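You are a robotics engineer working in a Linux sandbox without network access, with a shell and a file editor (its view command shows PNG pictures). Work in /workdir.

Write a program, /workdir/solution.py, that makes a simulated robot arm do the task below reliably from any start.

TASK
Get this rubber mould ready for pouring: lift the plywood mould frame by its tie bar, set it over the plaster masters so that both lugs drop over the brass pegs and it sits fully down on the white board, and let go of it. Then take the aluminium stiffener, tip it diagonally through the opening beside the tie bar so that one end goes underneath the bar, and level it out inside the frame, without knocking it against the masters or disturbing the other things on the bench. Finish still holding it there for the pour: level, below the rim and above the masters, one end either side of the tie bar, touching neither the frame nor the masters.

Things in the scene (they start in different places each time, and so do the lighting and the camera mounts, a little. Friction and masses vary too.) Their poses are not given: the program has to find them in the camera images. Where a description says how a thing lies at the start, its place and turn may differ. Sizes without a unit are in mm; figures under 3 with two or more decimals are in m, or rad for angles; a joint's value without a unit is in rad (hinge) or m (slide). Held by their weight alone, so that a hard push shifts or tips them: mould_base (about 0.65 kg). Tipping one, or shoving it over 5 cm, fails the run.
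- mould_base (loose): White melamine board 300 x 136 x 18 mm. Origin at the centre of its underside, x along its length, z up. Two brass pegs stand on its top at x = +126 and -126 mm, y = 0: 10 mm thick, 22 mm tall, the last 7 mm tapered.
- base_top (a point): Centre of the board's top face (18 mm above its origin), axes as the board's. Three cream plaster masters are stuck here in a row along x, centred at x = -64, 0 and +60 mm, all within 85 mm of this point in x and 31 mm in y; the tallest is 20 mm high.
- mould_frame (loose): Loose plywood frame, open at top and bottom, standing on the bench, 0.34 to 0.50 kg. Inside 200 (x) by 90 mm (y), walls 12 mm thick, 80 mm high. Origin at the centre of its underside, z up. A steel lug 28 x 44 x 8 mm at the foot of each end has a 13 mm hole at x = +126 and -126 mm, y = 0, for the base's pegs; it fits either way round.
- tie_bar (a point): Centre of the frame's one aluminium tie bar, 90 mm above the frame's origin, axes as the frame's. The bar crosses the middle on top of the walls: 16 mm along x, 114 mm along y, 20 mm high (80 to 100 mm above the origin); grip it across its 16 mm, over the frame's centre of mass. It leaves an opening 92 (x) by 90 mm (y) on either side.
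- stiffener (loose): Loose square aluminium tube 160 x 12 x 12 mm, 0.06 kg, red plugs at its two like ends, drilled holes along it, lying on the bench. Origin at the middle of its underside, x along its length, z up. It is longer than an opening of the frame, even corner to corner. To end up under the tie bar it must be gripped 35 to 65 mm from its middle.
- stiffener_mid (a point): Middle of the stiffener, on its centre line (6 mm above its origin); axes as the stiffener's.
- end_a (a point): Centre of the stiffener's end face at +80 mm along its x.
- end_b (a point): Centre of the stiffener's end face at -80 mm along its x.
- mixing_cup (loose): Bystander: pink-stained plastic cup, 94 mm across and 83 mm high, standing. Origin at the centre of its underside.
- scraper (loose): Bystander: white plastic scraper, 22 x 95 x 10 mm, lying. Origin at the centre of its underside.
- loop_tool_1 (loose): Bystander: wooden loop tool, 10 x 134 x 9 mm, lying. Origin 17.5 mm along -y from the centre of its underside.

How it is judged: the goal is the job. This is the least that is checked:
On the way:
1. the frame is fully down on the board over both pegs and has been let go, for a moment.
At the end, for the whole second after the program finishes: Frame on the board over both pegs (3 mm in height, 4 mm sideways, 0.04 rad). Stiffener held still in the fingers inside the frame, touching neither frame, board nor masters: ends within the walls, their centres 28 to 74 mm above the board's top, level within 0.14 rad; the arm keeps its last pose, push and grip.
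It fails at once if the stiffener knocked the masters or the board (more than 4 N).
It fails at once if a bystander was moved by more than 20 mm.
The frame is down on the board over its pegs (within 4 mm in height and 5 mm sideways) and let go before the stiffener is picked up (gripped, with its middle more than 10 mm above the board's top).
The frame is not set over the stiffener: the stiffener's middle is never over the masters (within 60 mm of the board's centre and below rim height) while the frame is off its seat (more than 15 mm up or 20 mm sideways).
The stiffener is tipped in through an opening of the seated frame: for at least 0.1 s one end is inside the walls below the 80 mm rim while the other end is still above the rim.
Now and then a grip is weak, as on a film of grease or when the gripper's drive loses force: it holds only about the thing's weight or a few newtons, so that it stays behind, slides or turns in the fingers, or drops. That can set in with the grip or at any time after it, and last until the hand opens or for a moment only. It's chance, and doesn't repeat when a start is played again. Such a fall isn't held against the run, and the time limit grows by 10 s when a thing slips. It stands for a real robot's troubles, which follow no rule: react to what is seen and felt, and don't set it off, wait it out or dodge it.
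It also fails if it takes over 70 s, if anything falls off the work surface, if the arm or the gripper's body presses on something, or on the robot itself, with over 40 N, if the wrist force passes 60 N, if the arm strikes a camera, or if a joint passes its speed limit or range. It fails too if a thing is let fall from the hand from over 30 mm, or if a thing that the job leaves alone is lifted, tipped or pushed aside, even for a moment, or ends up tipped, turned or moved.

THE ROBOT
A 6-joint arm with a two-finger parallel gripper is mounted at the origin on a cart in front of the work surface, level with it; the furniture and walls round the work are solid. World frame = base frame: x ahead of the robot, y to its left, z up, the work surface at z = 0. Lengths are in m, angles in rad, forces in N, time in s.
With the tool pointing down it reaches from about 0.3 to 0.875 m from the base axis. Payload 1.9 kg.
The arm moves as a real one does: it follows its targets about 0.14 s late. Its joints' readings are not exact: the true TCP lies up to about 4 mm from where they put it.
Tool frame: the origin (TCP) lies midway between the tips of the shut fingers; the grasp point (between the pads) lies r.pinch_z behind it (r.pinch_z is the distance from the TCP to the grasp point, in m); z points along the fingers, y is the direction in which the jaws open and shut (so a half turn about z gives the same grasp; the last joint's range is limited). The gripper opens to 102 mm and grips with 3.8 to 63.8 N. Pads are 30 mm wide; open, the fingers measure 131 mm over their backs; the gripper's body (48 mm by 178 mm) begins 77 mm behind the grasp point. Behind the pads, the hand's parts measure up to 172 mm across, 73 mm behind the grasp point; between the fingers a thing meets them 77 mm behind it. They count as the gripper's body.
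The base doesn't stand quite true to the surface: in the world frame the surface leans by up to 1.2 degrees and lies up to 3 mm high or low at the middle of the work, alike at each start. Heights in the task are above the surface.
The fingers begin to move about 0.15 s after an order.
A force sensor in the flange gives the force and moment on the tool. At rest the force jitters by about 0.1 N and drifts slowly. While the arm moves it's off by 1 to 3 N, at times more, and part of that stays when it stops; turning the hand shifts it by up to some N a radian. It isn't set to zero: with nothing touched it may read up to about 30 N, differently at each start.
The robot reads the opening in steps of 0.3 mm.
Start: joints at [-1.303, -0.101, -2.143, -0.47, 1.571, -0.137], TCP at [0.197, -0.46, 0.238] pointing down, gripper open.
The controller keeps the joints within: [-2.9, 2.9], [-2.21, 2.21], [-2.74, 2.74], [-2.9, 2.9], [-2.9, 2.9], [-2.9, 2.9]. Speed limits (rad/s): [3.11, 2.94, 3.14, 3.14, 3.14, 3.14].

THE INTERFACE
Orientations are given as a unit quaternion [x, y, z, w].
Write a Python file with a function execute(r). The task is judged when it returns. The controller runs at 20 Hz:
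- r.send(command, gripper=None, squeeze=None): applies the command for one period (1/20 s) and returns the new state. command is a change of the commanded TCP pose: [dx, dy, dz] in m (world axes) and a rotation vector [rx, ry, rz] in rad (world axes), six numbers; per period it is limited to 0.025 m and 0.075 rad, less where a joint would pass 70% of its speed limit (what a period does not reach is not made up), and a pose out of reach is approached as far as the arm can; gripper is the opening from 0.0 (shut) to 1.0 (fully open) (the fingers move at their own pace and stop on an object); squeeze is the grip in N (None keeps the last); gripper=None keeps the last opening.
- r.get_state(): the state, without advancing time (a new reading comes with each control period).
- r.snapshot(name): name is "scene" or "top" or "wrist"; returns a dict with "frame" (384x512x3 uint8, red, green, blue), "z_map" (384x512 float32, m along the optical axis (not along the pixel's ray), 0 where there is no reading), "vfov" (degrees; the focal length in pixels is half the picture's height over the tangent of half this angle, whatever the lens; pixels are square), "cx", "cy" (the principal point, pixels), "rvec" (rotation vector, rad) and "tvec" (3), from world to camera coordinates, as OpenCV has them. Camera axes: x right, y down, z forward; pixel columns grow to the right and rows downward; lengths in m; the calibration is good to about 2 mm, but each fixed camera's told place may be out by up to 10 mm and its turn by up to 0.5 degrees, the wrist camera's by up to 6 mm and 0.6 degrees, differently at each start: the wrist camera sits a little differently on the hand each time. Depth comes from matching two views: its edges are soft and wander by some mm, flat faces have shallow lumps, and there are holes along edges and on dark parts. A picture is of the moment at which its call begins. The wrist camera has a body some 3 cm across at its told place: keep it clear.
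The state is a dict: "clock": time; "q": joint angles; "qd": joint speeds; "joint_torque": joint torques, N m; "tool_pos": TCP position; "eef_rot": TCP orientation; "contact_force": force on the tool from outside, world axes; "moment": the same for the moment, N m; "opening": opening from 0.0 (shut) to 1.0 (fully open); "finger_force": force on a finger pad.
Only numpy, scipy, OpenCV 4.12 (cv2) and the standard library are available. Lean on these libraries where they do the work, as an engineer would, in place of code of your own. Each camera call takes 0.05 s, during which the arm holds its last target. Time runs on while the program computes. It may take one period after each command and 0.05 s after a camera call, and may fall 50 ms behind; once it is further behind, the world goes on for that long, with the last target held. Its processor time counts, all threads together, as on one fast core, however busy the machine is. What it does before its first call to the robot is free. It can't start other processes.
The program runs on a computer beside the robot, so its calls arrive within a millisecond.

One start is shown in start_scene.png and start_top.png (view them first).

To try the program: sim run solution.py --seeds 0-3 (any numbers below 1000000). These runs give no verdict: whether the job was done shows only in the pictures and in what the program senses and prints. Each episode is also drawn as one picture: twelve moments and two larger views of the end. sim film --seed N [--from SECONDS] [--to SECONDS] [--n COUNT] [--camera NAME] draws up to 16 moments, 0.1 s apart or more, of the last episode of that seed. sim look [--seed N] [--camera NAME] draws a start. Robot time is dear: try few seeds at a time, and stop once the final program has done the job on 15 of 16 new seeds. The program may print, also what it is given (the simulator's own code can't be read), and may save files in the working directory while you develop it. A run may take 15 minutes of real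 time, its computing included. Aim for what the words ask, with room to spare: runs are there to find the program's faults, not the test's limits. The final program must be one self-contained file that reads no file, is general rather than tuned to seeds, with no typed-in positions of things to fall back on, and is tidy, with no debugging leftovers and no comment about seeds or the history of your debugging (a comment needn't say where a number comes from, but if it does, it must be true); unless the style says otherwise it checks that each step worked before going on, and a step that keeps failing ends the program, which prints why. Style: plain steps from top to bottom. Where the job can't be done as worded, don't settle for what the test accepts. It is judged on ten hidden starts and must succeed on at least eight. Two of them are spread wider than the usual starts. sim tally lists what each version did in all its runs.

View /workdir/start_scene.png

View /workdir/start_top.png

```bash
cd /workdir; ls -la; sim --help; sim run --help; sim film --help; sim look --help; nproc; python3 -c "import numpy,scipy,cv2;print(numpy.__version__,scipy.__version__,cv2.__version__)"; python3 -c "import matplotlib"
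```

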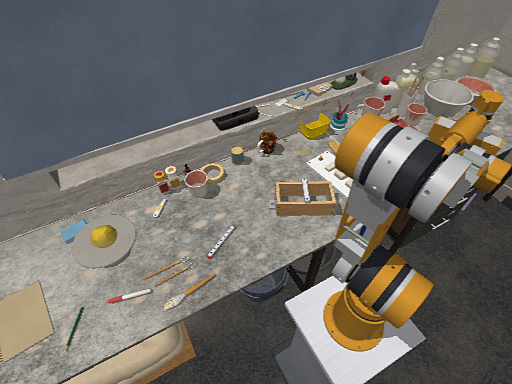

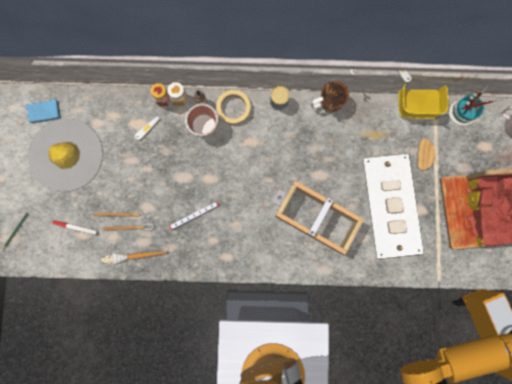

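```text
total 652
drwxr-xr-x  3 agent agent   4096 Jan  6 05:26 .
drwxr-xr-x 23 root  root    4096 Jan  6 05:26 ..
drwxr-xr-x  2 agent agent   4096 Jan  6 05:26 pics
-rw-r--r--  1 agent agent 366756 Jan  1  1970 start_scene.png
-rw-r--r--  1 agent agent 282687 Jan  1  1970 start_top.png
usage: sim [-h] {run,look,film,tally} ...

positional arguments:
  {run,look,film,tally}

options:
  -h, --help            show this help message and exit
usage: sim run [-h] [--seeds SEEDS] [--film] program

positional arguments:
  program

options:
  -h, --help     show this help message and exit
  --seeds SEEDS
  --film
usage: sim film [-h] [--seed SEED] [--from START] [--to STOP] [--n N]
                [--camera CAMERA]

options:
  -h, --help       show this help message and exit
  --seed SEED
  --from START
  --to STOP
  --n N
  --camera CAMERA
usage: sim look [-h] [--seed SEED] [--camera CAMERA]

options:
  -h, --help       show this help message and exit
  --seed SEED
  --camera CAMERA
4
2.3.5 1.16.1 4.12.0
Traceback (most recent call last):
  File "<string>", line 1, in <module>
    import matplotlib
ModuleNotFoundError: No module named 'matplotlib'
```

```bash
cd /workdir; mkdir -p d; cat > cap.py <<'E'
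import numpy as np, pickle, time
def execute(r):
    s=r.get_state(); print(s, r.pinch_z, [a for a in dir(r) if not a.startswith('_')])
    d={n:r.snapshot(n) for n in ('top','scene','wrist')}
    d['s']=s
    for n in ('top','scene','wrist'): print(n,{k:v for k,v in d[n].items() if k not in('frame','z_map')})
    pickle.dump(d,open('d/start_%d.pkl'%(time.time()*1000),'wb'))
E
time sim run cap.py --seeds 0-5; ls d pics
```

```text
seed 0: ran (1.45 s)
  peaks (forces smoothed over 0.04 s; joint_speed as a share of its limit): {'wrist_N': 0.03, 'joint_speed': 0.0}
  printed:
    {'clock': 0.0, 'q': array([-1.3030226 , -0.10090667, -2.14258866, -0.46978829,  1.57079984,
           -0.13705631]), 'qd': array([ 7.22369184e-04, -3.34584548e-04, -1.21831818e-03, -1.63277255e-05,
           -1.08829361e-03, -1.45464742e-05]), 'joint_torque': array([ 4.39282381e-02, -1.58890318e+01,  2.10508339e+01, -4.49671369e+00,
           -2.34728890e-03,  4.55398932e-03]), 'tool_pos': array([ 0.19687117, -0.45941463,  0.2381385 ]), 'eef_rot': array([ 8.34823969e-01, -5.50516702e-01, -4.11333419e-04, -3.63134626e-04]), 'contact_force': array([  6.32602035,  11.76093709, -19.67420103]), 'moment': array([ 0.37469375, -0.02777849,  0.10480952]), 'finger_force': 0.0, 'opening': 0.9993919183993724} 0.0115 ['Unreachable', 'get_state', 'pinch_z', 'send', 'snapshot']
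    top {'vfov': 45.27534680067887, 'cx': 256.9646631190161, 'cy': 183.2351827815003, 'rvec': array([ 2.15289527, -2.1520429 ,  0.16129786]), 'tvec': array([0.08646856, 0.55585288, 1.32235329])}
    scene {'vfov': 64.73955189661072, 'cx': 253.8750749705383, 'cy': 195.46709352081726, 'rvec': array([ 1.35368482, -2.30528258,  0.7974093 ]), 'tvec': array([0.29678782, 0.3770822 , 0.94684254])}
    wrist {'vfov': 48.586979886104494, 'cx': 258.8399804310843, 'cy': 187.88058566015803, 'rvec': array([-0.61327521,  2.98985684,  0.43433124]), 'tvec': array([0.01814968, 0.4443604 , 0.55840516])}
seed 1: ran (1.45 s)
  peaks (forces smoothed over 0.04 s; joint_speed as a share of its limit): {'wrist_N': 0.03, 'joint_speed': 0.0}
  printed:
    {'clock': 0.0, 'q': array([-1.30299642, -0.10088268, -2.14262516, -0.46981434,  1.57080724,
           -0.13698707]), 'qd': array([-0.00011783,  0.0002577 , -0.00103912,  0.00043877,  0.00124971,
            0.00104559]), 'joint_torque': array([ 4.63592817e-02, -1.59037323e+01,  2.10563823e+01, -4.49504884e+00,
            1.00407686e-02,  1.05093815e-02]), 'tool_pos': array([ 0.19688236, -0.45939971,  0.23811273]), 'eef_rot': array([ 8.34812106e-01, -5.50534674e-01, -4.21858997e-04, -3.77249259e-04]), 'contact_force': array([  1.64153089, -11.49558067,  -5.08090889]), 'moment': array([0.03314494, 0.00674937, 0.00927187]), 'finger_force': 0.0, 'opening': 0.9993919183993724} 0.0115 ['Unreachable', 'get_state', 'pinch_z', 'send', 'snapshot']
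    top {'vfov': 45.27534680067887, 'cx': 256.9646631190161, 'cy': 183.2351827815003, 'rvec': array([ 2.14576069, -2.1859542 ,  0.13729931]), 'tvec': array([0.0839886 , 0.51615306, 1.32856475])}
    scene {'vfov': 64.73955189661072, 'cx': 253.8750749705383, 'cy': 195.46709352081726, 'rvec': array([ 1.41234096, -2.25548064,  0.80555036]), 'tvec': array([0.32353093, 0.40744176, 0.93013617])}
    wrist {'vfov': 48.586979886104494, 'cx': 258.8399804310843, 'cy': 187.88058566015803, 'rvec': array([-0.61327521,  2.98985684,  0.43433124]), 'tvec': array([0.01815014, 0.44436076, 0.55840395])}
seed 2: ran (1.45 s)
  peaks (forces smoothed over 0.04 s; joint_speed as a share of its limit): {'wrist_N': 0.03, 'joint_speed': 0.0}
  printed:
    {'clock': 0.0, 'q': array([-1.30296119, -0.10088178, -2.14260833, -0.46979073,  1.57077876,
           -0.13696607]), 'qd': array([-0.00026934, -0.00050089,  0.00077104,  0.00092771,  0.00066099,
           -0.00090794]), 'joint_torque': array([ 4.39685108e-02, -1.59136142e+01,  2.10503958e+01, -4.49693718e+00,
           -1.33006318e-03, -8.00555395e-03]), 'tool_pos': array([ 0.19689223, -0.45939562,  0.23811624]), 'eef_rot': array([ 8.34816027e-01, -5.50528725e-01, -4.34144209e-04, -3.69061659e-04]), 'contact_force': array([ -0.47653554,  -4.1474146 , -16.95932414]), 'moment': array([ 0.11126258, -0.25067182,  0.05945675]), 'finger_force': 0.0, 'opening': 0.9993919183993724} 0.0115 ['Unreachable', 'get_state', 'pinch_z', 'send', 'snapshot']
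    top {'vfov': 45.27534680067887, 'cx': 256.9646631190161, 'cy': 183.2351827815003, 'rvec': array([ 2.11758422, -2.18183219,  0.15099914]), 'tvec': array([0.09174051, 0.53907453, 1.35046848])}
    scene {'vfov': 64.73955189661072, 'cx': 253.8750749705383, 'cy': 195.46709352081726, 'rvec': array([ 1.4051468 , -2.27246243,  0.80422492]), 'tvec': array([0.2917367 , 0.39068199, 0.94967461])}
    wrist {'vfov': 48.586979886104494, 'cx': 258.8399804310843, 'cy': 187.88058566015803, 'rvec': array([-0.61327521,  2.98985684,  0.43433124]), 'tvec': array([0.01816883, 0.44436625, 0.558395  ])}
seed 3: ran (1.45 s)
  peaks (forces smoothed over 0.04 s; joint_speed as a share of its limit): {'wrist_N': 0.03, 'joint_speed': 0.0}
  printed:
    {'clock': 0.0, 'q': array([-1.30298658, -0.10088649, -2.14263447, -0.4697937 ,  1.57084247,
           -0.13700086]), 'qd': array([-0.00046943,  0.00065058,  0.00013137,  0.00116957, -0.00031523,
           -0.00062261]), 'joint_torque': array([ 3.45856715e-02, -1.59302167e+01,  2.10478702e+01, -4.48436007e+00,
            3.96006513e-03, -1.53788426e-03]), 'tool_pos': array([ 0.19689278, -0.45938732,  0.23810532]), 'eef_rot': array([ 8.34818601e-01, -5.50524811e-01, -4.20067357e-04, -3.99110703e-04]), 'contact_force': array([5.63743089, 0.17592145, 0.91435316]), 'moment': array([-0.01207537, -0.0726173 ,  0.05095944]), 'finger_force': 0.0, 'opening': 0.9993919183993724} 0.0115 ['Unreachable', 'get_state', 'pinch_z', 'send', 'snapshot']
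    top {'vfov': 45.27534680067887, 'cx': 256.9646631190161, 'cy': 183.2351827815003, 'rvec': array([ 2.14722663, -2.17306785,  0.14038951]), 'tvec': array([0.07718903, 0.53423175, 1.35107532])}
    scene {'vfov': 64.73955189661072, 'cx': 253.8750749705383, 'cy': 195.46709352081726, 'rvec': array([ 1.45422782, -2.24486362,  0.81378468]), 'tvec': array([0.29731062, 0.41106575, 0.94788491])}
    wrist {'vfov': 48.586979886104494, 'cx': 258.8399804310843, 'cy': 187.88058566015803, 'rvec': array([-0.61327521,  2.98985684,  0.43433124]), 'tvec': array([0.01815635, 0.44436152, 0.55840583])}
seed 4: ran (1.45 s)
  peaks (forces smoothed over 0.04 s; joint_speed as a share of its limit): {'wrist_N': 0.03, 'joint_speed': 0.0}
  printed:
    {'clock': 0.0, 'q': array([-1.30299025, -0.10088158, -2.14261572, -0.46977271,  1.5708127 ,
           -0.13700265]), 'qd': array([-1.79882746e-05,  3.31225770e-04, -3.47180914e-04, -5.29928299e-05,
           -6.35990101e-04,  2.74466988e-04]), 'joint_torque': array([ 4.20134355e-02, -1.59223124e+01,  2.10478200e+01, -4.49249151e+00,
           -1.13557797e-02, -6.06488344e-03]), 'tool_pos': array([ 0.1968848 , -0.45939213,  0.23810842]), 'eef_rot': array([ 8.34818083e-01, -5.50525593e-01, -4.32570201e-04, -3.90278807e-04]), 'contact_force': array([-14.2555108 ,  -1.37295527,  -4.20823732]), 'moment': array([-0.06636698,  0.38960736,  0.11196904]), 'finger_force': 0.0, 'opening': 0.9993919183993724} 0.0115 ['Unreachable', 'get_state', 'pinch_z', 'send', 'snapshot']
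    top {'vfov': 45.27534680067887, 'cx': 256.9646631190161, 'cy': 183.2351827815003, 'rvec': array([ 2.11575585, -2.19025409,  0.16857965]), 'tvec': array([0.08492619, 0.55192201, 1.3093457 ])}
    scene {'vfov': 64.73955189661072, 'cx': 253.8750749705383, 'cy': 195.46709352081726, 'rvec': array([ 1.40673534, -2.28536594,  0.80919831]), 'tvec': array([0.30743221, 0.40149249, 0.96760926])}
    wrist {'vfov': 48.586979886104494, 'cx': 258.8399804310843, 'cy': 187.88058566015803, 'rvec': array([-0.61327521,  2.98985684,  0.43433124]), 'tvec': array([0.01814361, 0.44435937, 0.5584045 ])}
seed 5: ran (1.45 s)
  peaks (forces smoothed over 0.04 s; joint_speed as a share of its limit): {'wrist_N': 0.03, 'joint_speed': 0.0}
  printed:
    {'clock': 0.0, 'q': array([-1.30298461, -0.10090933, -2.14262253, -0.46983362,  1.57081767,
           -0.13703554]), 'qd': array([ 4.44951090e-04,  1.32579242e-03, -5.93934636e-04, -5.95081687e-04,
            2.99250530e-04, -3.36497639e-05]), 'joint_torque': array([ 4.31223183e-02, -1.59428589e+01,  2.10365913e+01, -4.48732448e+00,
           -1.43646280e-02,  5.28896989e-03]), 'tool_pos': array([ 0.19689205, -0.45940347,  0.2381314 ]), 'eef_rot': array([ 8.34828711e-01, -5.50509519e-01, -4.00154244e-04, -3.65165046e-04]), 'contact_force': array([  2.52585756, -13.77302219,  -2.75286342]), 'moment': array([-0.9495044 , -0.09897182, -0.38569669]), 'finger_force': 0.0, 'opening': 0.9993919183993724} 0.0115 ['Unreachable', 'get_state', 'pinch_z', 'send', 'snapshot']
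    top {'vfov': 45.27534680067887, 'cx': 256.9646631190161, 'cy': 183.2351827815003, 'rvec': array([ 2.12473736, -2.17163152,  0.17157411]), 'tvec': array([0.08255957, 0.54190131, 1.33975965])}
    scene {'vfov': 64.73955189661072, 'cx': 253.8750749705383, 'cy': 195.46709352081726, 'rvec': array([ 1.39177224, -2.24751262,  0.83451371]), 'tvec': array([0.32504434, 0.41829707, 0.93131621])}
    wrist {'vfov': 48.586979886104494, 'cx': 258.8399804310843, 'cy': 187.88058566015803, 'rvec': array([-0.61327521,  2.98985684,  0.43433124]), 'tvec': array([0.01816928, 0.44436602, 0.55839646])}
6 run
d:
start_1799213262878.pkl
start_1799213262891.pkl
start_1799213262941.pkl
start_1799213263015.pkl
start_1799213266994.pkl
start_1799213267014.pkl

pics:

real	0m10.186s
user	0m0.027s
sys	0m0.000s
```

```bash
cd /workdir; cat > u.py <<'E'
import numpy as np, cv2, pickle, glob
from scipy.spatial.transform import Rotation as Rot
def cloud(s):
    z=s['z_map']; f=192/np.tan(np.radians(s['vfov'])/2)
    v,u=np.mgrid[:384,:512]
    P=np.stack([(u-s['cx'])/f*z,(v-s['cy'])/f*z,z],-1)
    R=Rot.from_rotvec(s['rvec']).as_matrix()
    return (P-s['tvec'])@R
def hm(s,lo=-.01,hi=.11):
    W=cloud(s); im=cv2.applyColorMap(np.clip((W[...,2]-lo)/(hi-lo)*255,0,255).astype('u1'),cv2.COLORMAP_TURBO); im[s['z_map']==0]=0; return im
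E
python3 -c "
from u import *
D=[pickle.load(open(f,'rb')) for f in sorted(glob.glob('d/start*'))]
rows=[np.hstack([d['top']['frame'][...,::-1],hm(d['top']),d['wrist']['frame'][...,::-1]]) for d in D]
cv2.imwrite('a.png',np.vstack(rows[:3]));cv2.imwrite('b.png',np.vstack(rows[3:]))
d=D[0];s=d['s']
for n in ('top','scene','wrist'):
  R=Rot.from_rotvec(d[n]['rvec']).as_matrix(); c=-R.T@d[n]['tvec']; print(n,c,R)
T=Rot.from_quat(s['eef_rot']).as_matrix(); print(T); print(T.T@(c-s['tool_pos']),T.T@R.T)
"
```

View /workdir/a.png

View /workdir/b.png

```text
top [0.34931693 0.08019306 1.41220733] [[-2.98227255e-02 -9.99554863e-01 -8.25355524e-04]
 [-9.89911719e-01  2.96494154e-02 -1.38548553e-01]
 [ 1.38511351e-01 -3.31486636e-03 -9.90355298e-01]]
scene [-0.13110343  0.39293253  0.98389049] [[-0.44717334 -0.89444662  0.00111243]
 [-0.69603373  0.34719633 -0.6284837 ]
 [ 0.56175889 -0.28181545 -0.77782196]]
wrist [ 0.24740485 -0.53038756  0.4087497 ] [[-9.19196643e-01 -3.93797753e-01  9.28302396e-04]
 [-3.77256595e-01  8.81257685e-01  2.84714512e-01]
 [-1.12938009e-01  2.61358416e-01 -9.58611905e-01]]
[[ 3.93835870e-01 -9.19180725e-01 -3.18502998e-04]
 [-9.19180085e-01 -3.93835975e-01  1.09421489e-03]
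 [-1.13121918e-03 -1.38179460e-04 -9.99999351e-01]]
[ 0.08495504 -0.01849462 -0.17072712] [[-4.26076004e-05 -9.58933768e-01 -2.83630090e-01]
 [ 9.99999430e-01 -3.43330692e-04  1.01055505e-03]
 [-1.06643427e-03 -2.83629885e-01  9.58933236e-01]]
```

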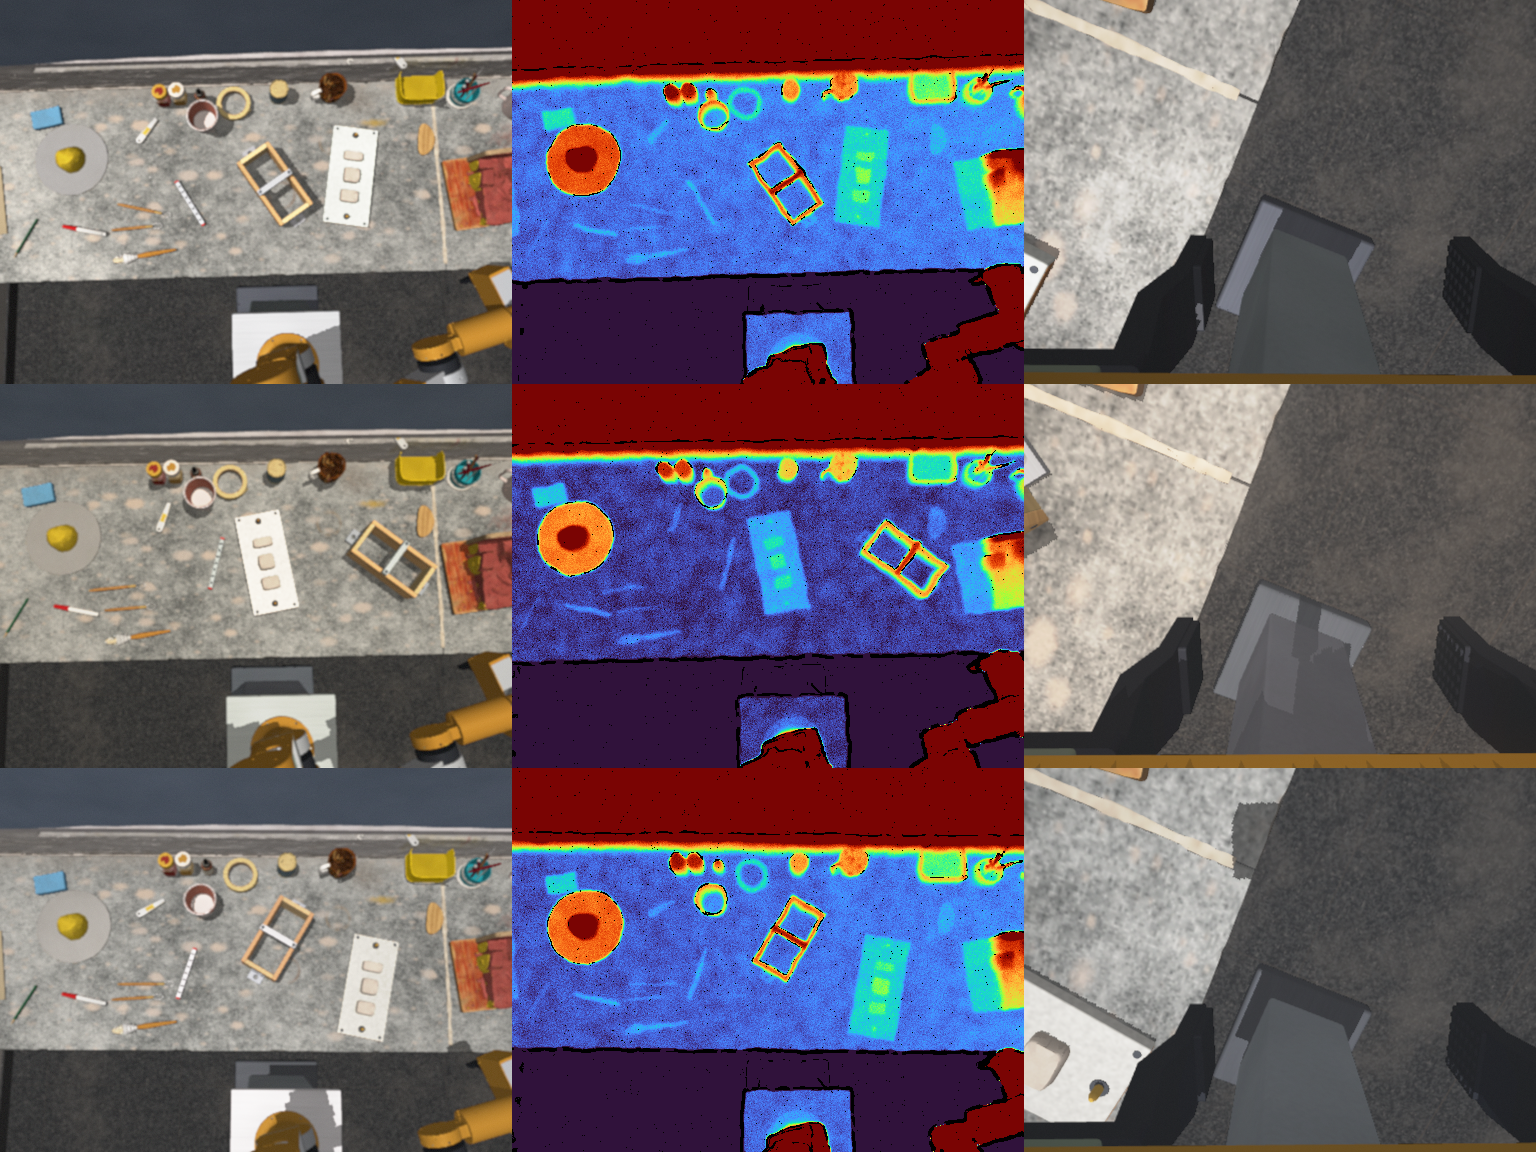

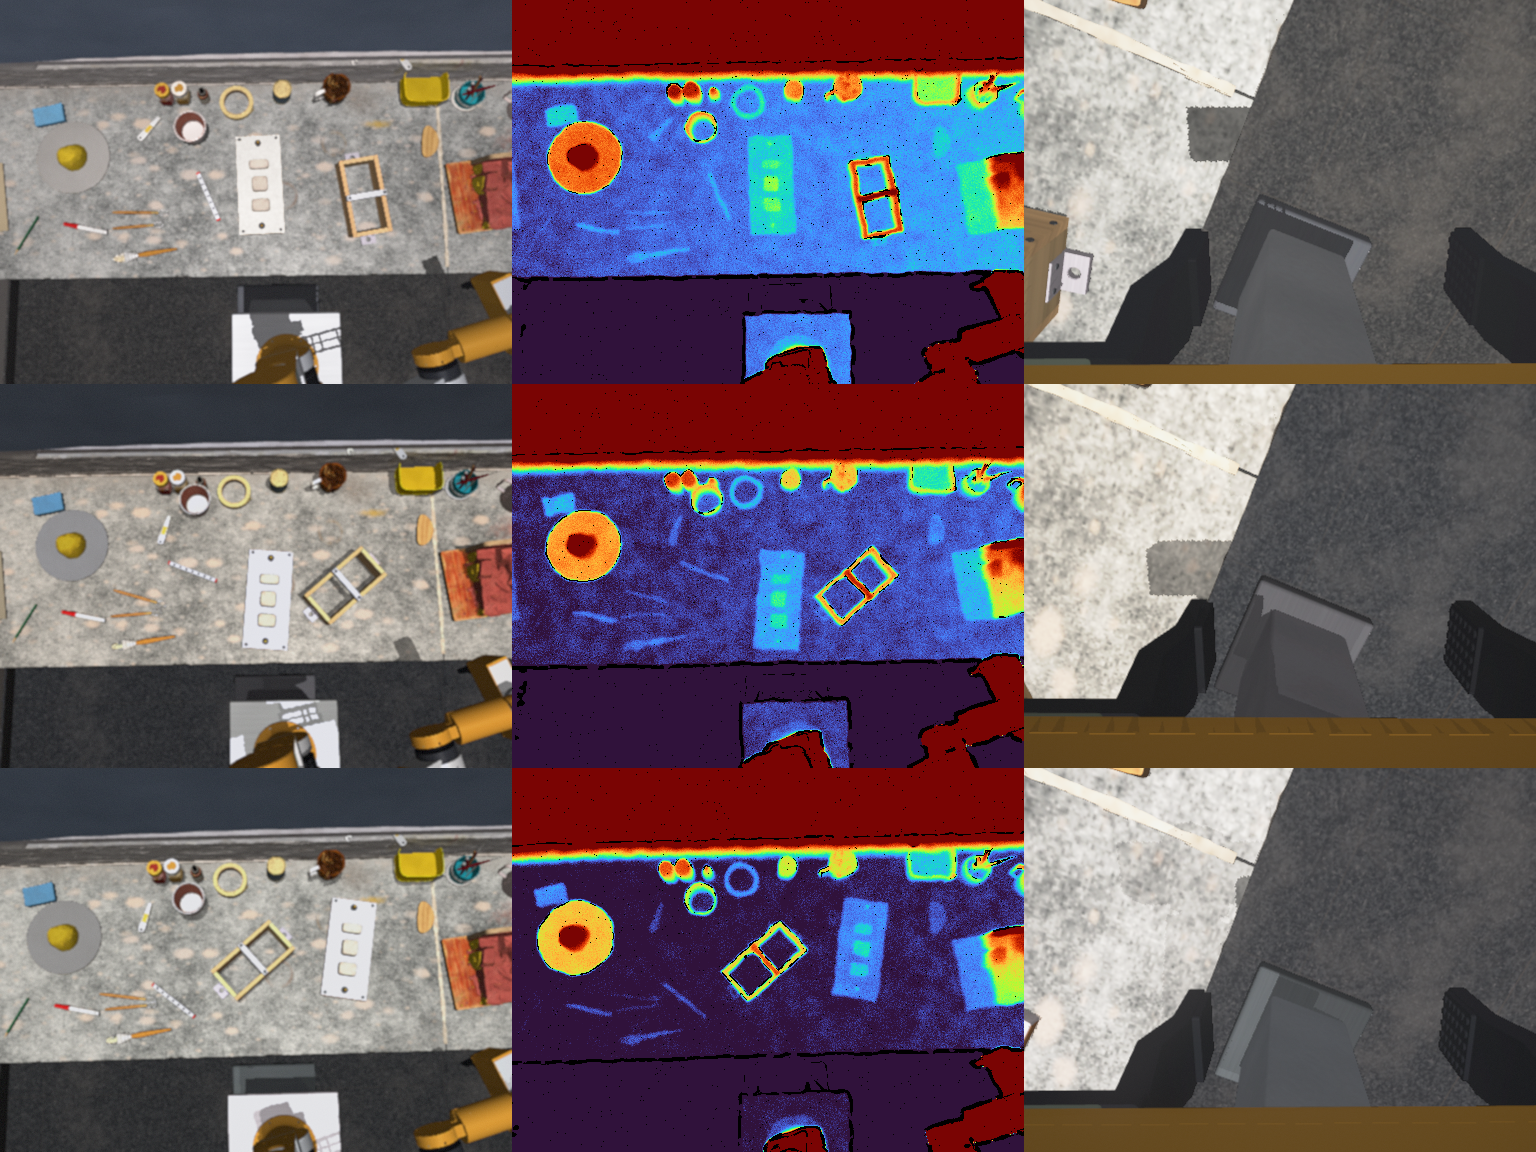

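```bash
cd /workdir; cat > t1.py <<'E'
from u import *
import time
CELL=.004; X0,X1,Y0,Y1=.26,.86,-.62,.62
def bench_plane(W):
    P=W[::3,::3].reshape(-1,3); P=P[(P[:,0]>.33)&(P[:,0]<.75)&(abs(P[:,1])<.55)&(abs(P[:,2])<.05)]
    A=np.c_[P[:,:2],np.ones(len(P))]; c=np.array([0,0,np.median(P[:,2])])
    for t in (.02,.01,.006,.004,.004):
        k=abs(A@c-P[:,2])<t; c=np.linalg.lstsq(A[k],P[k,2],rcond=None)[0]
    return c
out=[]
for f in sorted(glob.glob('d/start*')):
    s=pickle.load(open(f,'rb'))['top']; W=cloud(s); c=bench_plane(W); print(c, c@[.55,0,1])
    im=cv2.resize(s['frame'][120:280,60:320,::-1],None,fx=3,fy=3,interpolation=cv2.INTER_CUBIC)
    h=W[...,2]-W[...,:2]@c[:2]-c[2]
    g=cv2.resize(cv2.applyColorMap(np.clip((h[120:280,60:320]+.005)/.03*255,0,255).astype('u1'),cv2.COLORMAP_TURBO),None,fx=3,fy=3,interpolation=0)
    out.append(np.hstack([im,g]))
cv2.imwrite('a.png',np.vstack(out[:3]))
E
python3 t1.py
```

View /workdir/a.png

```text
[ 0.00684719 -0.0036352   0.00458255] 0.008348499992701411
[ 0.00334343 -0.00132723 -0.00421309] -0.002374207821224123
[ 0.00154631 -0.00681391  0.00490579] 0.00575626388290062
[ 0.00121506 -0.01291134  0.00879154] 0.009459818159135094
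[-0.00152398 -0.00711959 -0.00126969] -0.0021078816222990958
[-0.00065751 -0.0065265  -0.01017908] -0.010540713345567523
```

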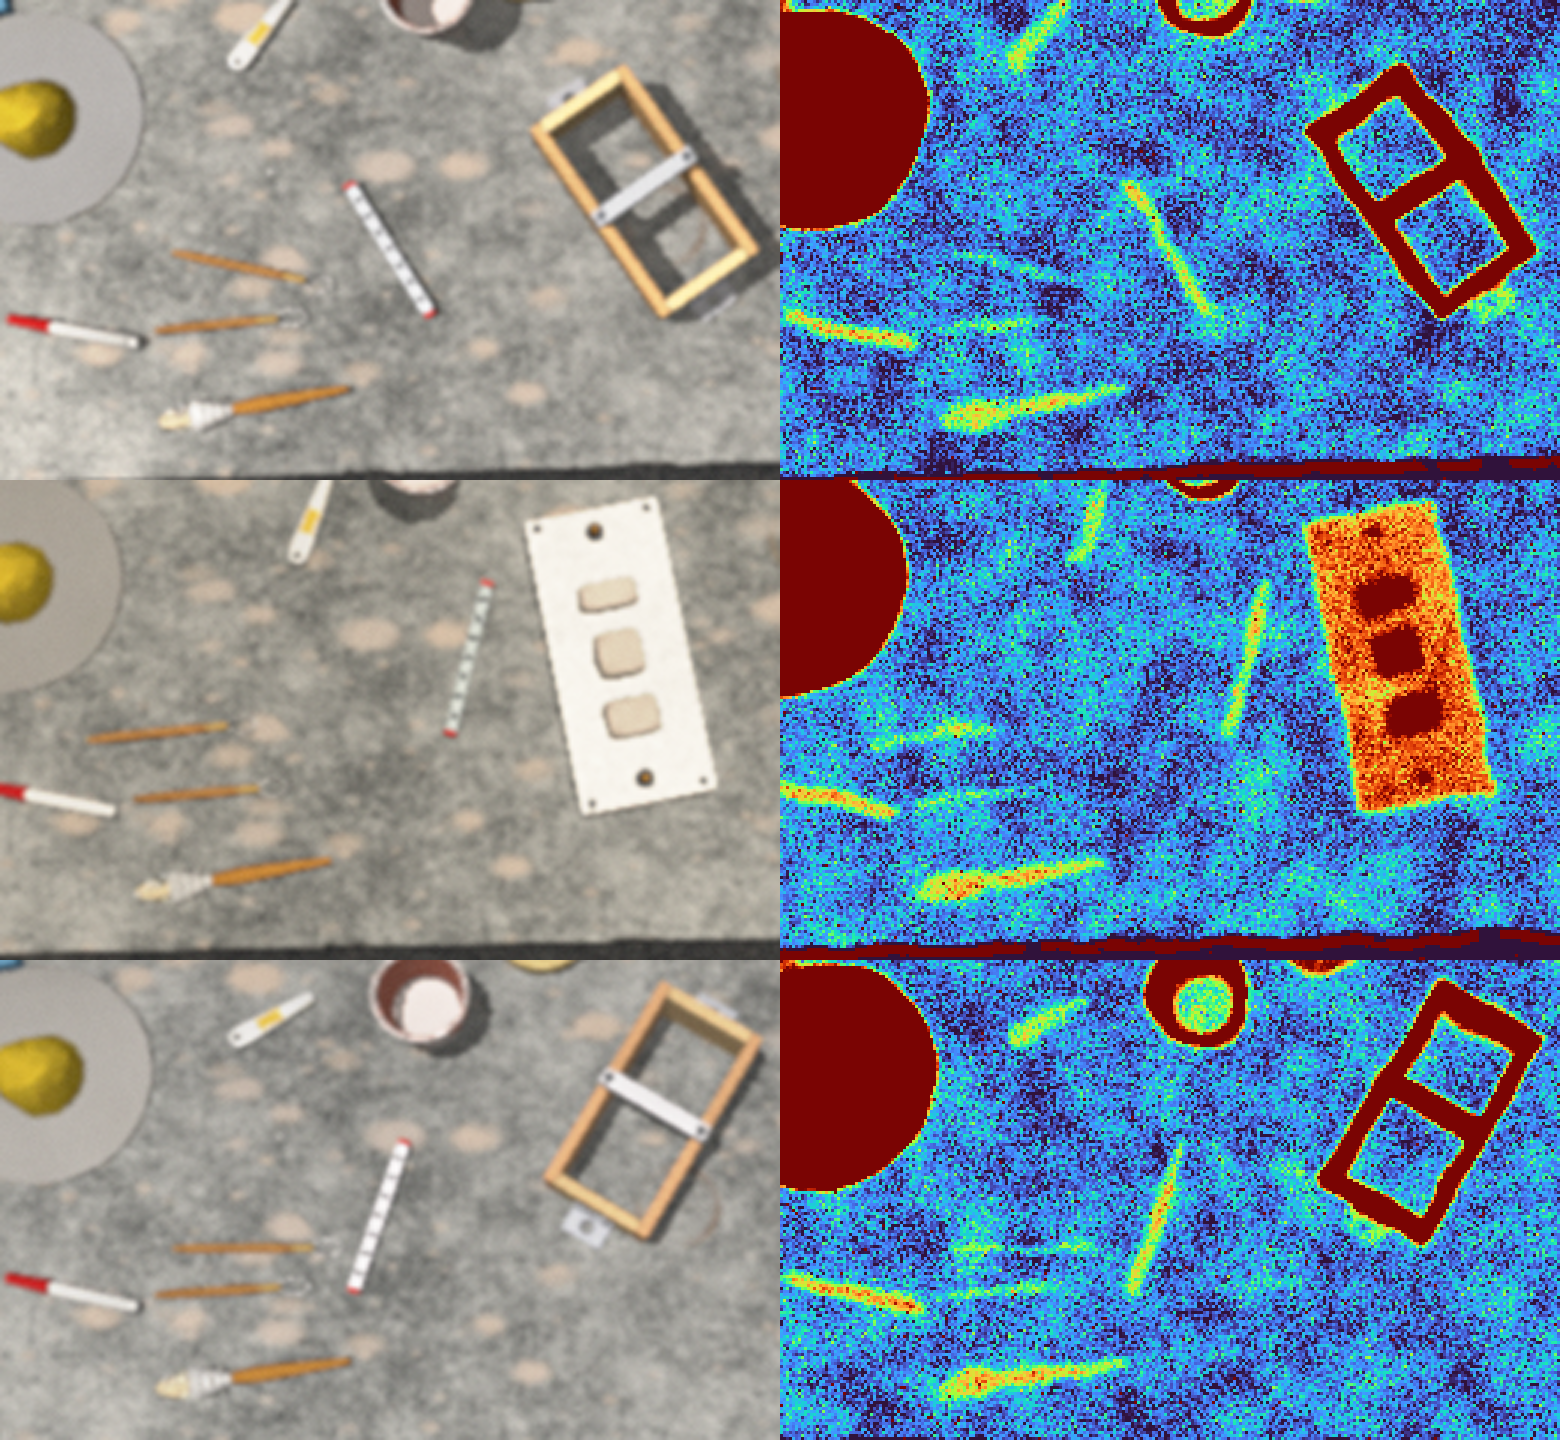

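```bash
cd /workdir; cat > lib0.py <<'E'
import numpy as np, cv2
from scipy import ndimage
from scipy.spatial.transform import Rotation as Rot
class View:
    def __init__(s,snap):
        s.rgb=snap['frame']; s.z=snap['z_map']; s.f=192/np.tan(np.radians(snap['vfov'])/2); s.c=np.array([snap['cx'],snap['cy']])
        s.R=Rot.from_rotvec(snap['rvec']).as_matrix(); s.t=np.array(snap['tvec'])
        v,u=np.mgrid[:384,:512]
        s.W=(np.stack([(u-s.c[0])/s.f*s.z,(v-s.c[1])/s.f*s.z,s.z],-1)-s.t)@s.R
def bench_plane(W):
    P=W[::3,::3].reshape(-1,3); P=P[(P[:,0]>.33)&(P[:,0]<.75)&(abs(P[:,1])<.55)&(abs(P[:,2])<.05)]
    A=np.c_[P[:,:2],np.ones(len(P))]; c=np.array([0,0,np.median(P[:,2])])
    for t in (.02,.01,.006,.004,.004):
        k=abs(A@c-P[:,2])<t; c=np.linalg.lstsq(A[k],P[k,2],rcond=None)[0]
    return c
CELL=.004; LO=np.array([.24,-.64]); SH=(160,320)
def survey(snap):
    v=View(snap); c=bench_plane(v.W); h=v.W[...,2]-v.W[...,:2]@c[:2]-c[2]
    ij=np.round((v.W[...,:2]-LO)/CELL).astype(int); ok=(v.z>0)&(ij>=0).all(-1)&(ij<SH).all(-1)
    H=np.full(SH,-1.,'f4'); np.maximum.at(H,tuple(ij[ok].T),h[ok])
    H=np.where(H<-.9,ndimage.median_filter(H,3),H)
    gx,gy=np.mgrid[-45:46,-45:46]*CELL
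    def match(mask,tpl):
        best=(-9,)
        for a in np.radians(np.arange(-90,90,4)):
            x=abs(gx*np.cos(a)+gy*np.sin(a)); y=abs(-gx*np.sin(a)+gy*np.cos(a))
            pos,neg=tpl(x,y); K=(pos/pos.sum()-neg/neg.sum()).astype('f4')
            S=cv2.filter2D(mask.astype('f4'),-1,K,borderType=cv2.BORDER_CONSTANT)
            i=np.unravel_index(S.argmax(),SH)
            if S[i]>best[0]: best=(S[i],LO+CELL*np.array(i),a)
        return best
    fr=match((H>.055)&(H<.115),lambda x,y:((x<.112)&(y<.057)&((x>.1)|(y>.045)|(x<.008)),((x<.09)&(x>.02)&(y<.035))|((x<.135)&(y<.08)&((x>.122)|(y>.067)))))
    bo=match((H>.011)&(H<.048),lambda x,y:((x<.15)&(y<.068),(x<.17)&(y<.088)&((x>.154)|(y>.072))))
    rgb=v.rgb.astype('f4'); red=cv2.GaussianBlur((rgb[...,0]-np.maximum(rgb[...,1],rgb[...,2]))/(rgb.sum(-1)/3+20),(0,0),.6)
    sat=np.ptp(rgb,axis=-1)/(rgb.max(-1)+1)
    pk=np.argwhere((red==ndimage.maximum_filter(red,5))&(red>.12)&ok&(abs(h)<.03)&(rgb[...,1]-rgb[...,2]<.5*(rgb[...,0]-rgb[...,1])))
    P=v.W[tuple(pk.T)]; D=np.linalg.norm(P[:,None]-P[None],axis=-1); C=[]
    for i,j in np.argwhere(np.triu(abs(D-.155)<.012)):
        L=(pk[i]+np.linspace(.08,.92,30)[:,None]*(pk[j]-pk[i])).T
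        hh=np.percentile(ndimage.map_coordinates(h,L,order=1),25); ss=np.percentile(ndimage.map_coordinates(sat,L,order=1),85)
        d=P[j]-P[i]; C.append((round(hh/.01-3*ss,2),hh,ss,red[tuple(pk[i])],red[tuple(pk[j])],(P[i]+P[j])[:2]/2,np.arctan(d[1]/d[0]),D[i,j]))
    C.sort(key=lambda c:-c[0])
    return fr,bo,C
E
python3 -c "
from lib0 import *; import glob,pickle,time
np.set_printoptions(precision=3,suppress=True,legacy='1.25')
for f in sorted(glob.glob('d/start*')):
    t=time.process_time();fr,bo,C=survey(pickle.load(open(f,'rb'))['top']);print(time.process_time()-t,fr,bo,len(C));print(C[:2])
"
cat lib0.py > g1.py; cat >> g1.py <<'E'
import pickle
def down(yaw): return Rot.from_euler('z',yaw)*Rot.from_euler('x',np.pi)
def execute(r):
    fr,bo,C=survey(r.snapshot('top'))
    s=r.get_state(); cmd=[s['tool_pos'].copy(),Rot.from_quat(s['eef_rot'])]; log=[]; shots={}
    def send(d,**k):
        s=r.send(d,**k); log.append((s,cmd[0].copy(),cmd[1].as_quat())); return s
    def move(p,R,v=.25,w=1.):
        dp=np.array(p)-cmd[0]; dr=(R*cmd[1].inv()).as_rotvec()
        n=int(max(np.linalg.norm(dp)/v,np.linalg.norm(dr)/w,.3)*1.5*20)+1
        u=np.linspace(0,1,n+1); u=np.diff(3*u*u-2*u**3)
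        for k in u:
            cmd[0]=cmd[0]+dp*k; cmd[1]=Rot.from_rotvec(dr*k)*cmd[1]; send(np.r_[dp*k,dr*k])
    def wait(n,**k):
        for i in range(n): s=send(np.zeros(6),**k)
        return s
    def shot(n):
        s=wait(8); shots[n]=(r.snapshot('wrist'),s); print(n,s['clock'],(s['tool_pos']-cmd[0])*1e3,(Rot.from_quat(s['eef_rot'])*cmd[1].inv()).as_rotvec(),s['contact_force'],s['opening'],s['finger_force'])
    b,ba=bo[1],bo[2]; f,fa=fr[1],fr[2]
    print(fr,bo,C[0])
    yb=ba-np.pi/2
    move([*b,.26],down(yb)); shot('b26')
    move([*b,.17],down(yb)); shot('b17')
    move([*b,.10],down(yb)); shot('b10')
    move([*b,.17],down(ba)); shot('b17r')
    move([*b,.17],down(ba+np.pi/2)); shot('b17rr')
    st,sa=C[0][5],C[0][6]
    move([*st,.15],down(sa)); shot('s15')
    move([*st,.08],down(sa)); shot('s08')
    move([*st,.17],down(sa))
    yf=fa-np.pi/2 if fa>-.6 else fa+np.pi/2
    move([*f,.20],down(yf)); shot('f20')
    move([*f,.14],down(yf)); shot('f14')
    wait(10,gripper=.5)
    move([*f,.078],down(yf)); shot('f08')
    wait(15,gripper=0,squeeze=40); shot('fg')
    move([*f,.14],down(yf)); shot('fl')
    shots['top']=(r.snapshot('top'),s);shots['scene']=(r.snapshot('scene'),s)
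    pickle.dump((shots,log,fr,bo,C),open('d/g1_%d.pkl'%(f[0]*1000),'wb'))
E
```

```text
0.37242398500000007 (0.92539966, array([0.536, 0.028]), 0.5934119456780721) (0.9718366, array([ 0.56 , -0.208]), -0.17453292519943295) 8
[(0.88, 0.009093486820215598, 0.008247662, 0.4278097, 0.5421759, array([0.492, 0.283]), 0.5426672644567129, 0.15588988658120081), (-0.54, 0.015802053169236555, 0.7063977, 0.865394, 0.84709936, array([ 0.51 , -0.556]), 0.23629893726095805, 0.15220524885009795)]
0.25027646599999986 (0.9479354, array([ 0.532, -0.316]), 0.9424777960769379) (0.96799654, array([0.536, 0.048]), 0.17453292519943295) 4
[(0.75, 0.009061725234167463, 0.05279763, 0.50299865, 0.61899227, array([0.536, 0.198]), -0.26127822002048323, 0.15569676470835417), (-0.49, 0.016950411416374406, 0.7275299, 0.81337035, 0.7969912, array([ 0.467, -0.547]), 0.02861990539071816, 0.14992279268219713)]
0.249466776 (0.9005329, array([0.592, 0.028]), -0.5235987755982988) (0.9689518, array([ 0.452, -0.24 ]), -0.17453292519943295) 7
[(0.9, 0.009659251974943765, 0.020623451, 0.41158053, 0.49951205, array([0.494, 0.299]), -0.3192491622537287, 0.15878227566532785), (-0.58, 0.015086897637082975, 0.69663674, 0.83312, 0.80399746, array([ 0.505, -0.556]), 0.24604171697817875, 0.14808781738844382)]
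0.24870405500000015 (0.9391771, array([ 0.488, -0.236]), 0.17453292519943295) (0.96873957, array([0.536, 0.064]), 0.03490658503988659) 7
[(0.44, 0.005128448221598083, 0.025167074, 0.39889452, 0.50874126, array([0.502, 0.219]), 0.41767732474575275, 0.1580685281806366), (-0.62, 0.015987949411542773, 0.7402542, 0.82216495, 0.67897564, array([ 0.487, -0.578]), 0.16137108973249353, 0.16542261820426268)]
0.2531683269999998 (0.88245934, array([ 0.48 , -0.184]), -0.8726646259971648) (0.9497154, array([0.448, 0.044]), -0.10471975511965978) 7
[(0.58, 0.007250831636645065, 0.048760854, 0.40946507, 0.4371824, array([0.542, 0.271]), 1.1883659502983692, 0.1592452088161125), (-0.59, 0.016319446414815517, 0.74008447, 0.9064837, 0.8874675, array([ 0.493, -0.558]), 0.2650717934128939, 0.16234901777030888)]
0.251444427 (0.89330924, array([0.524, 0.08 ]), -0.8726646259971648) (0.97393745, array([ 0.56 , -0.208]), -0.17453292519943295) 6
[(0.91, 0.010031132045993521, 0.029453654, 0.36523154, 0.53145504, array([0.423, 0.32 ]), 0.8924832558755432, 0.15787962602410396), (-0.49, 0.016502222902788213, 0.71354985, 0.8754428, 0.85945815, array([ 0.492, -0.556]), 0.24935006177511176, 0.14692125497635244)]
```

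```bash
cd /workdir; time sim run g1.py --seeds 0-1; ls pics d
```

```text
seed 0: ran (24.77 s, 0.27 s of it while the program computed)
  peaks (forces smoothed over 0.04 s; joint_speed as a share of its limit): {'wrist_N': 5.94, 'joint_speed': 0.42}
  printed:
    (np.float32(0.9165187), array([0.592, 0.028]), np.float64(-0.5235987755982988)) (np.float32(0.96478057), array([ 0.452, -0.24 ]), np.float64(-0.17453292519943295)) (np.float64(0.98), np.float64(0.010385340608858165), np.float32(0.020623451), np.float32(0.41158053), np.float32(0.49951205), array([0.49486434, 0.2988387 ]), np.float64(-0.3110304215770437), np.float64(0.15983459642203554))
    b26 2.7667 [-0.04679514 -0.19996507  0.52414706] [-0.00110236 -0.00019606 -0.000197  ] [ 11.60500358   9.21104295 -20.39612146] 0.9993919183993724 0.0
    b17 3.7667 [ 0.49602519 -0.64728156  1.60544794] [-0.00227971 -0.00155552 -0.00032659] [ 11.20840565   9.22632211 -20.38850799] 0.9993919183993724 0.0
    b10 4.7167 [ 0.46117724 -0.47930647  1.58508949] [-2.42022433e-03 -1.67589670e-03 -2.88400127e-05] [ 10.96017728   9.38536132 -20.02332798] 0.9993919183993724 0.0
    b17r 7.5667 [0.1374303  0.16736055 0.13315306] [-0.00021947 -0.00064324  0.00063478] [ -2.82168172   8.8082178  -20.44471771] 0.9993919183993724 0.0
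    b17rr 10.4167 [ 0.08498736 -0.14929347  0.40512536] [ 8.85501962e-04 -4.47025869e-04 -9.57668555e-06] [ -3.07051508  -5.8400945  -19.81450507] 0.9993919183993724 0.0
    s15 14.1167 [ 0.14899353 -0.40548439  0.58224391] [-0.00016856 -0.00129147 -0.00038124] [ -2.45955501   9.76489822 -19.5262034 ] 0.9993919183993724 0.0
    s08 15.0667 [0.74000113 0.1155221  1.66878553] [ 6.03375815e-04 -3.04283428e-03 -4.29475195e-05] [ -2.57170663   9.93762628 -19.99340015] 0.9993919183993724 0.0
    f20 18.7667 [-0.05658471 -0.02018283  0.2997255 ] [-0.00107762  0.00071367  0.0003303 ] [ 13.28805971   6.48289731 -19.76206135] 0.9993919183993724 0.0
    f14 19.7167 [ 0.57948091 -0.18057634  1.28618026] [-9.02423987e-04 -1.04289912e-03  2.36438517e-05] [ 13.69945474   6.83189231 -18.97487899] 0.9993919183993724 0.0
    f08 21.1667 [ 0.22179896 -0.1468457   1.08526477] [-8.79480676e-04 -6.44812194e-04 -1.62609527e-06] [ 13.28843665   6.39609153 -19.76275311] 0.4996959591996862 0.0
    fg 22.3667 [ 0.51172042 -0.17791018  0.80751997] [-6.99068641e-04 -1.11779880e-03 -2.99856019e-05] [ 11.01462915   7.06702124 -14.63309445] 0.15676735974892117 39.96512532234192
    fl 23.3167 [-0.61727683 -0.13690612 -1.08722592] [-0.00047886  0.00316372 -0.00011736] [ 13.23657436   6.73014758 -23.51907782] 0.15676735974892117 39.95647430419922
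seed 1: ran (26.6 s, 0.25 s of it while the program computed)
  peaks (forces smoothed over 0.04 s; joint_speed as a share of its limit): {'wrist_N': 6.17, 'joint_speed': 0.35}
  printed:
    (np.float32(0.9439421), array([ 0.532, -0.316]), np.float64(0.8726646259971648)) (np.float32(0.96396613), array([0.536, 0.048]), np.float64(0.17453292519943295)) (np.float64(0.75), np.float64(0.009079646981281251), np.float32(0.05279763), np.float32(0.50299865), np.float32(0.61899227), array([0.53648432, 0.19840279]), np.float64(-0.25570323745122414), np.float64(0.1572993286816074))
    b26 4.4 [-0.0202413  -0.50760635  0.54929103] [-0.00098358 -0.00043869 -0.00071234] [ -0.04474074 -11.97017934  -5.56504888] 0.9993919183993724 0.0
    b17 5.4 [ 0.75441308 -0.16892712  1.67872732] [-1.09300538e-03 -2.65653643e-03 -2.46635229e-06] [  0.38136948 -11.86610715  -4.65187365] 0.9993919183993724 0.0
    b10 6.35 [ 0.47283807 -0.15102721  1.49757107] [-1.04531860e-03 -2.24774720e-03 -2.06228108e-05] [ -0.39664707 -11.80344085  -5.61275023] 0.9993919183993724 0.0
    b17r 9.2 [-0.0470763   0.08320199  0.11749657] [-4.95803212e-05 -6.99669128e-04  4.29346682e-04] [ 3.79170375 -2.75740231 -5.32934399] 0.9993919183993724 0.0
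    b17rr 12.05 [ 0.0807892  -0.20596104  0.40483102] [ 0.00096356 -0.00013709 -0.00011218] [-5.33633553  0.18527478 -5.68589054] 0.9993919183993724 0.0
    s15 15.55 [ 0.02908288 -0.27039265  0.34315742] [-0.00025929 -0.00075692 -0.00023346] [ 4.70984382 -6.2103028  -5.51678118] 0.9993919183993724 0.0
    s08 16.5 [0.83395961 0.0823215  1.77550159] [ 3.41840395e-04 -3.58534488e-03  2.39273731e-05] [ 4.46529841 -6.01944199 -5.06295344] 0.9993919183993724 0.0
    f20 20.6 [0.21364774 0.25220984 0.48724736] [-0.00081298 -0.00091037  0.00067951] [ 3.81597115 -8.28588854 -5.64391455] 0.9993919183993724 0.0
    f14 21.55 [ 0.40937526 -0.44561197  1.21339567] [-1.56015490e-03 -1.86466909e-03 -6.82839565e-06] [ 3.75181324 -8.0470781  -4.5624723 ] 0.9993919183993724 0.0
    f08 23.0 [ 0.14547944 -0.2445088   1.02349151] [-1.35629821e-03 -1.57399855e-03  1.67332511e-06] [ 3.90152284 -8.30075193 -4.68394357] 0.4996959591996862 0.0
    fg 24.2 [ 0.29947842 -0.48750376  0.93045184] [-1.64539281e-03 -1.71628863e-03  8.44873131e-05] [ 2.10426043 -6.76622602  0.84251043] 0.15676735974892117 39.94295597076416
    fl 25.15 [-0.49662538  0.14905334 -1.00897885] [ 0.0006665   0.00124923 -0.00024289] [ 4.4897829  -8.88121377 -8.62881858] 0.15676735974892117 40.00011742115021
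seed 0 drawn, picture: /workdir/pics/film_8_0.png
seed 1 drawn, picture: /workdir/pics/film_8_1.png
2 run
d:
g1_532.pkl
g1_592.pkl
start_1799213262878.pkl
start_1799213262891.pkl
start_1799213262941.pkl
start_1799213263015.pkl
start_1799213266994.pkl
start_1799213267014.pkl

pics:
film_8_0.png
film_8_1.png

real	0m21.706s
user	0m0.016s
sys	0m0.015s
```

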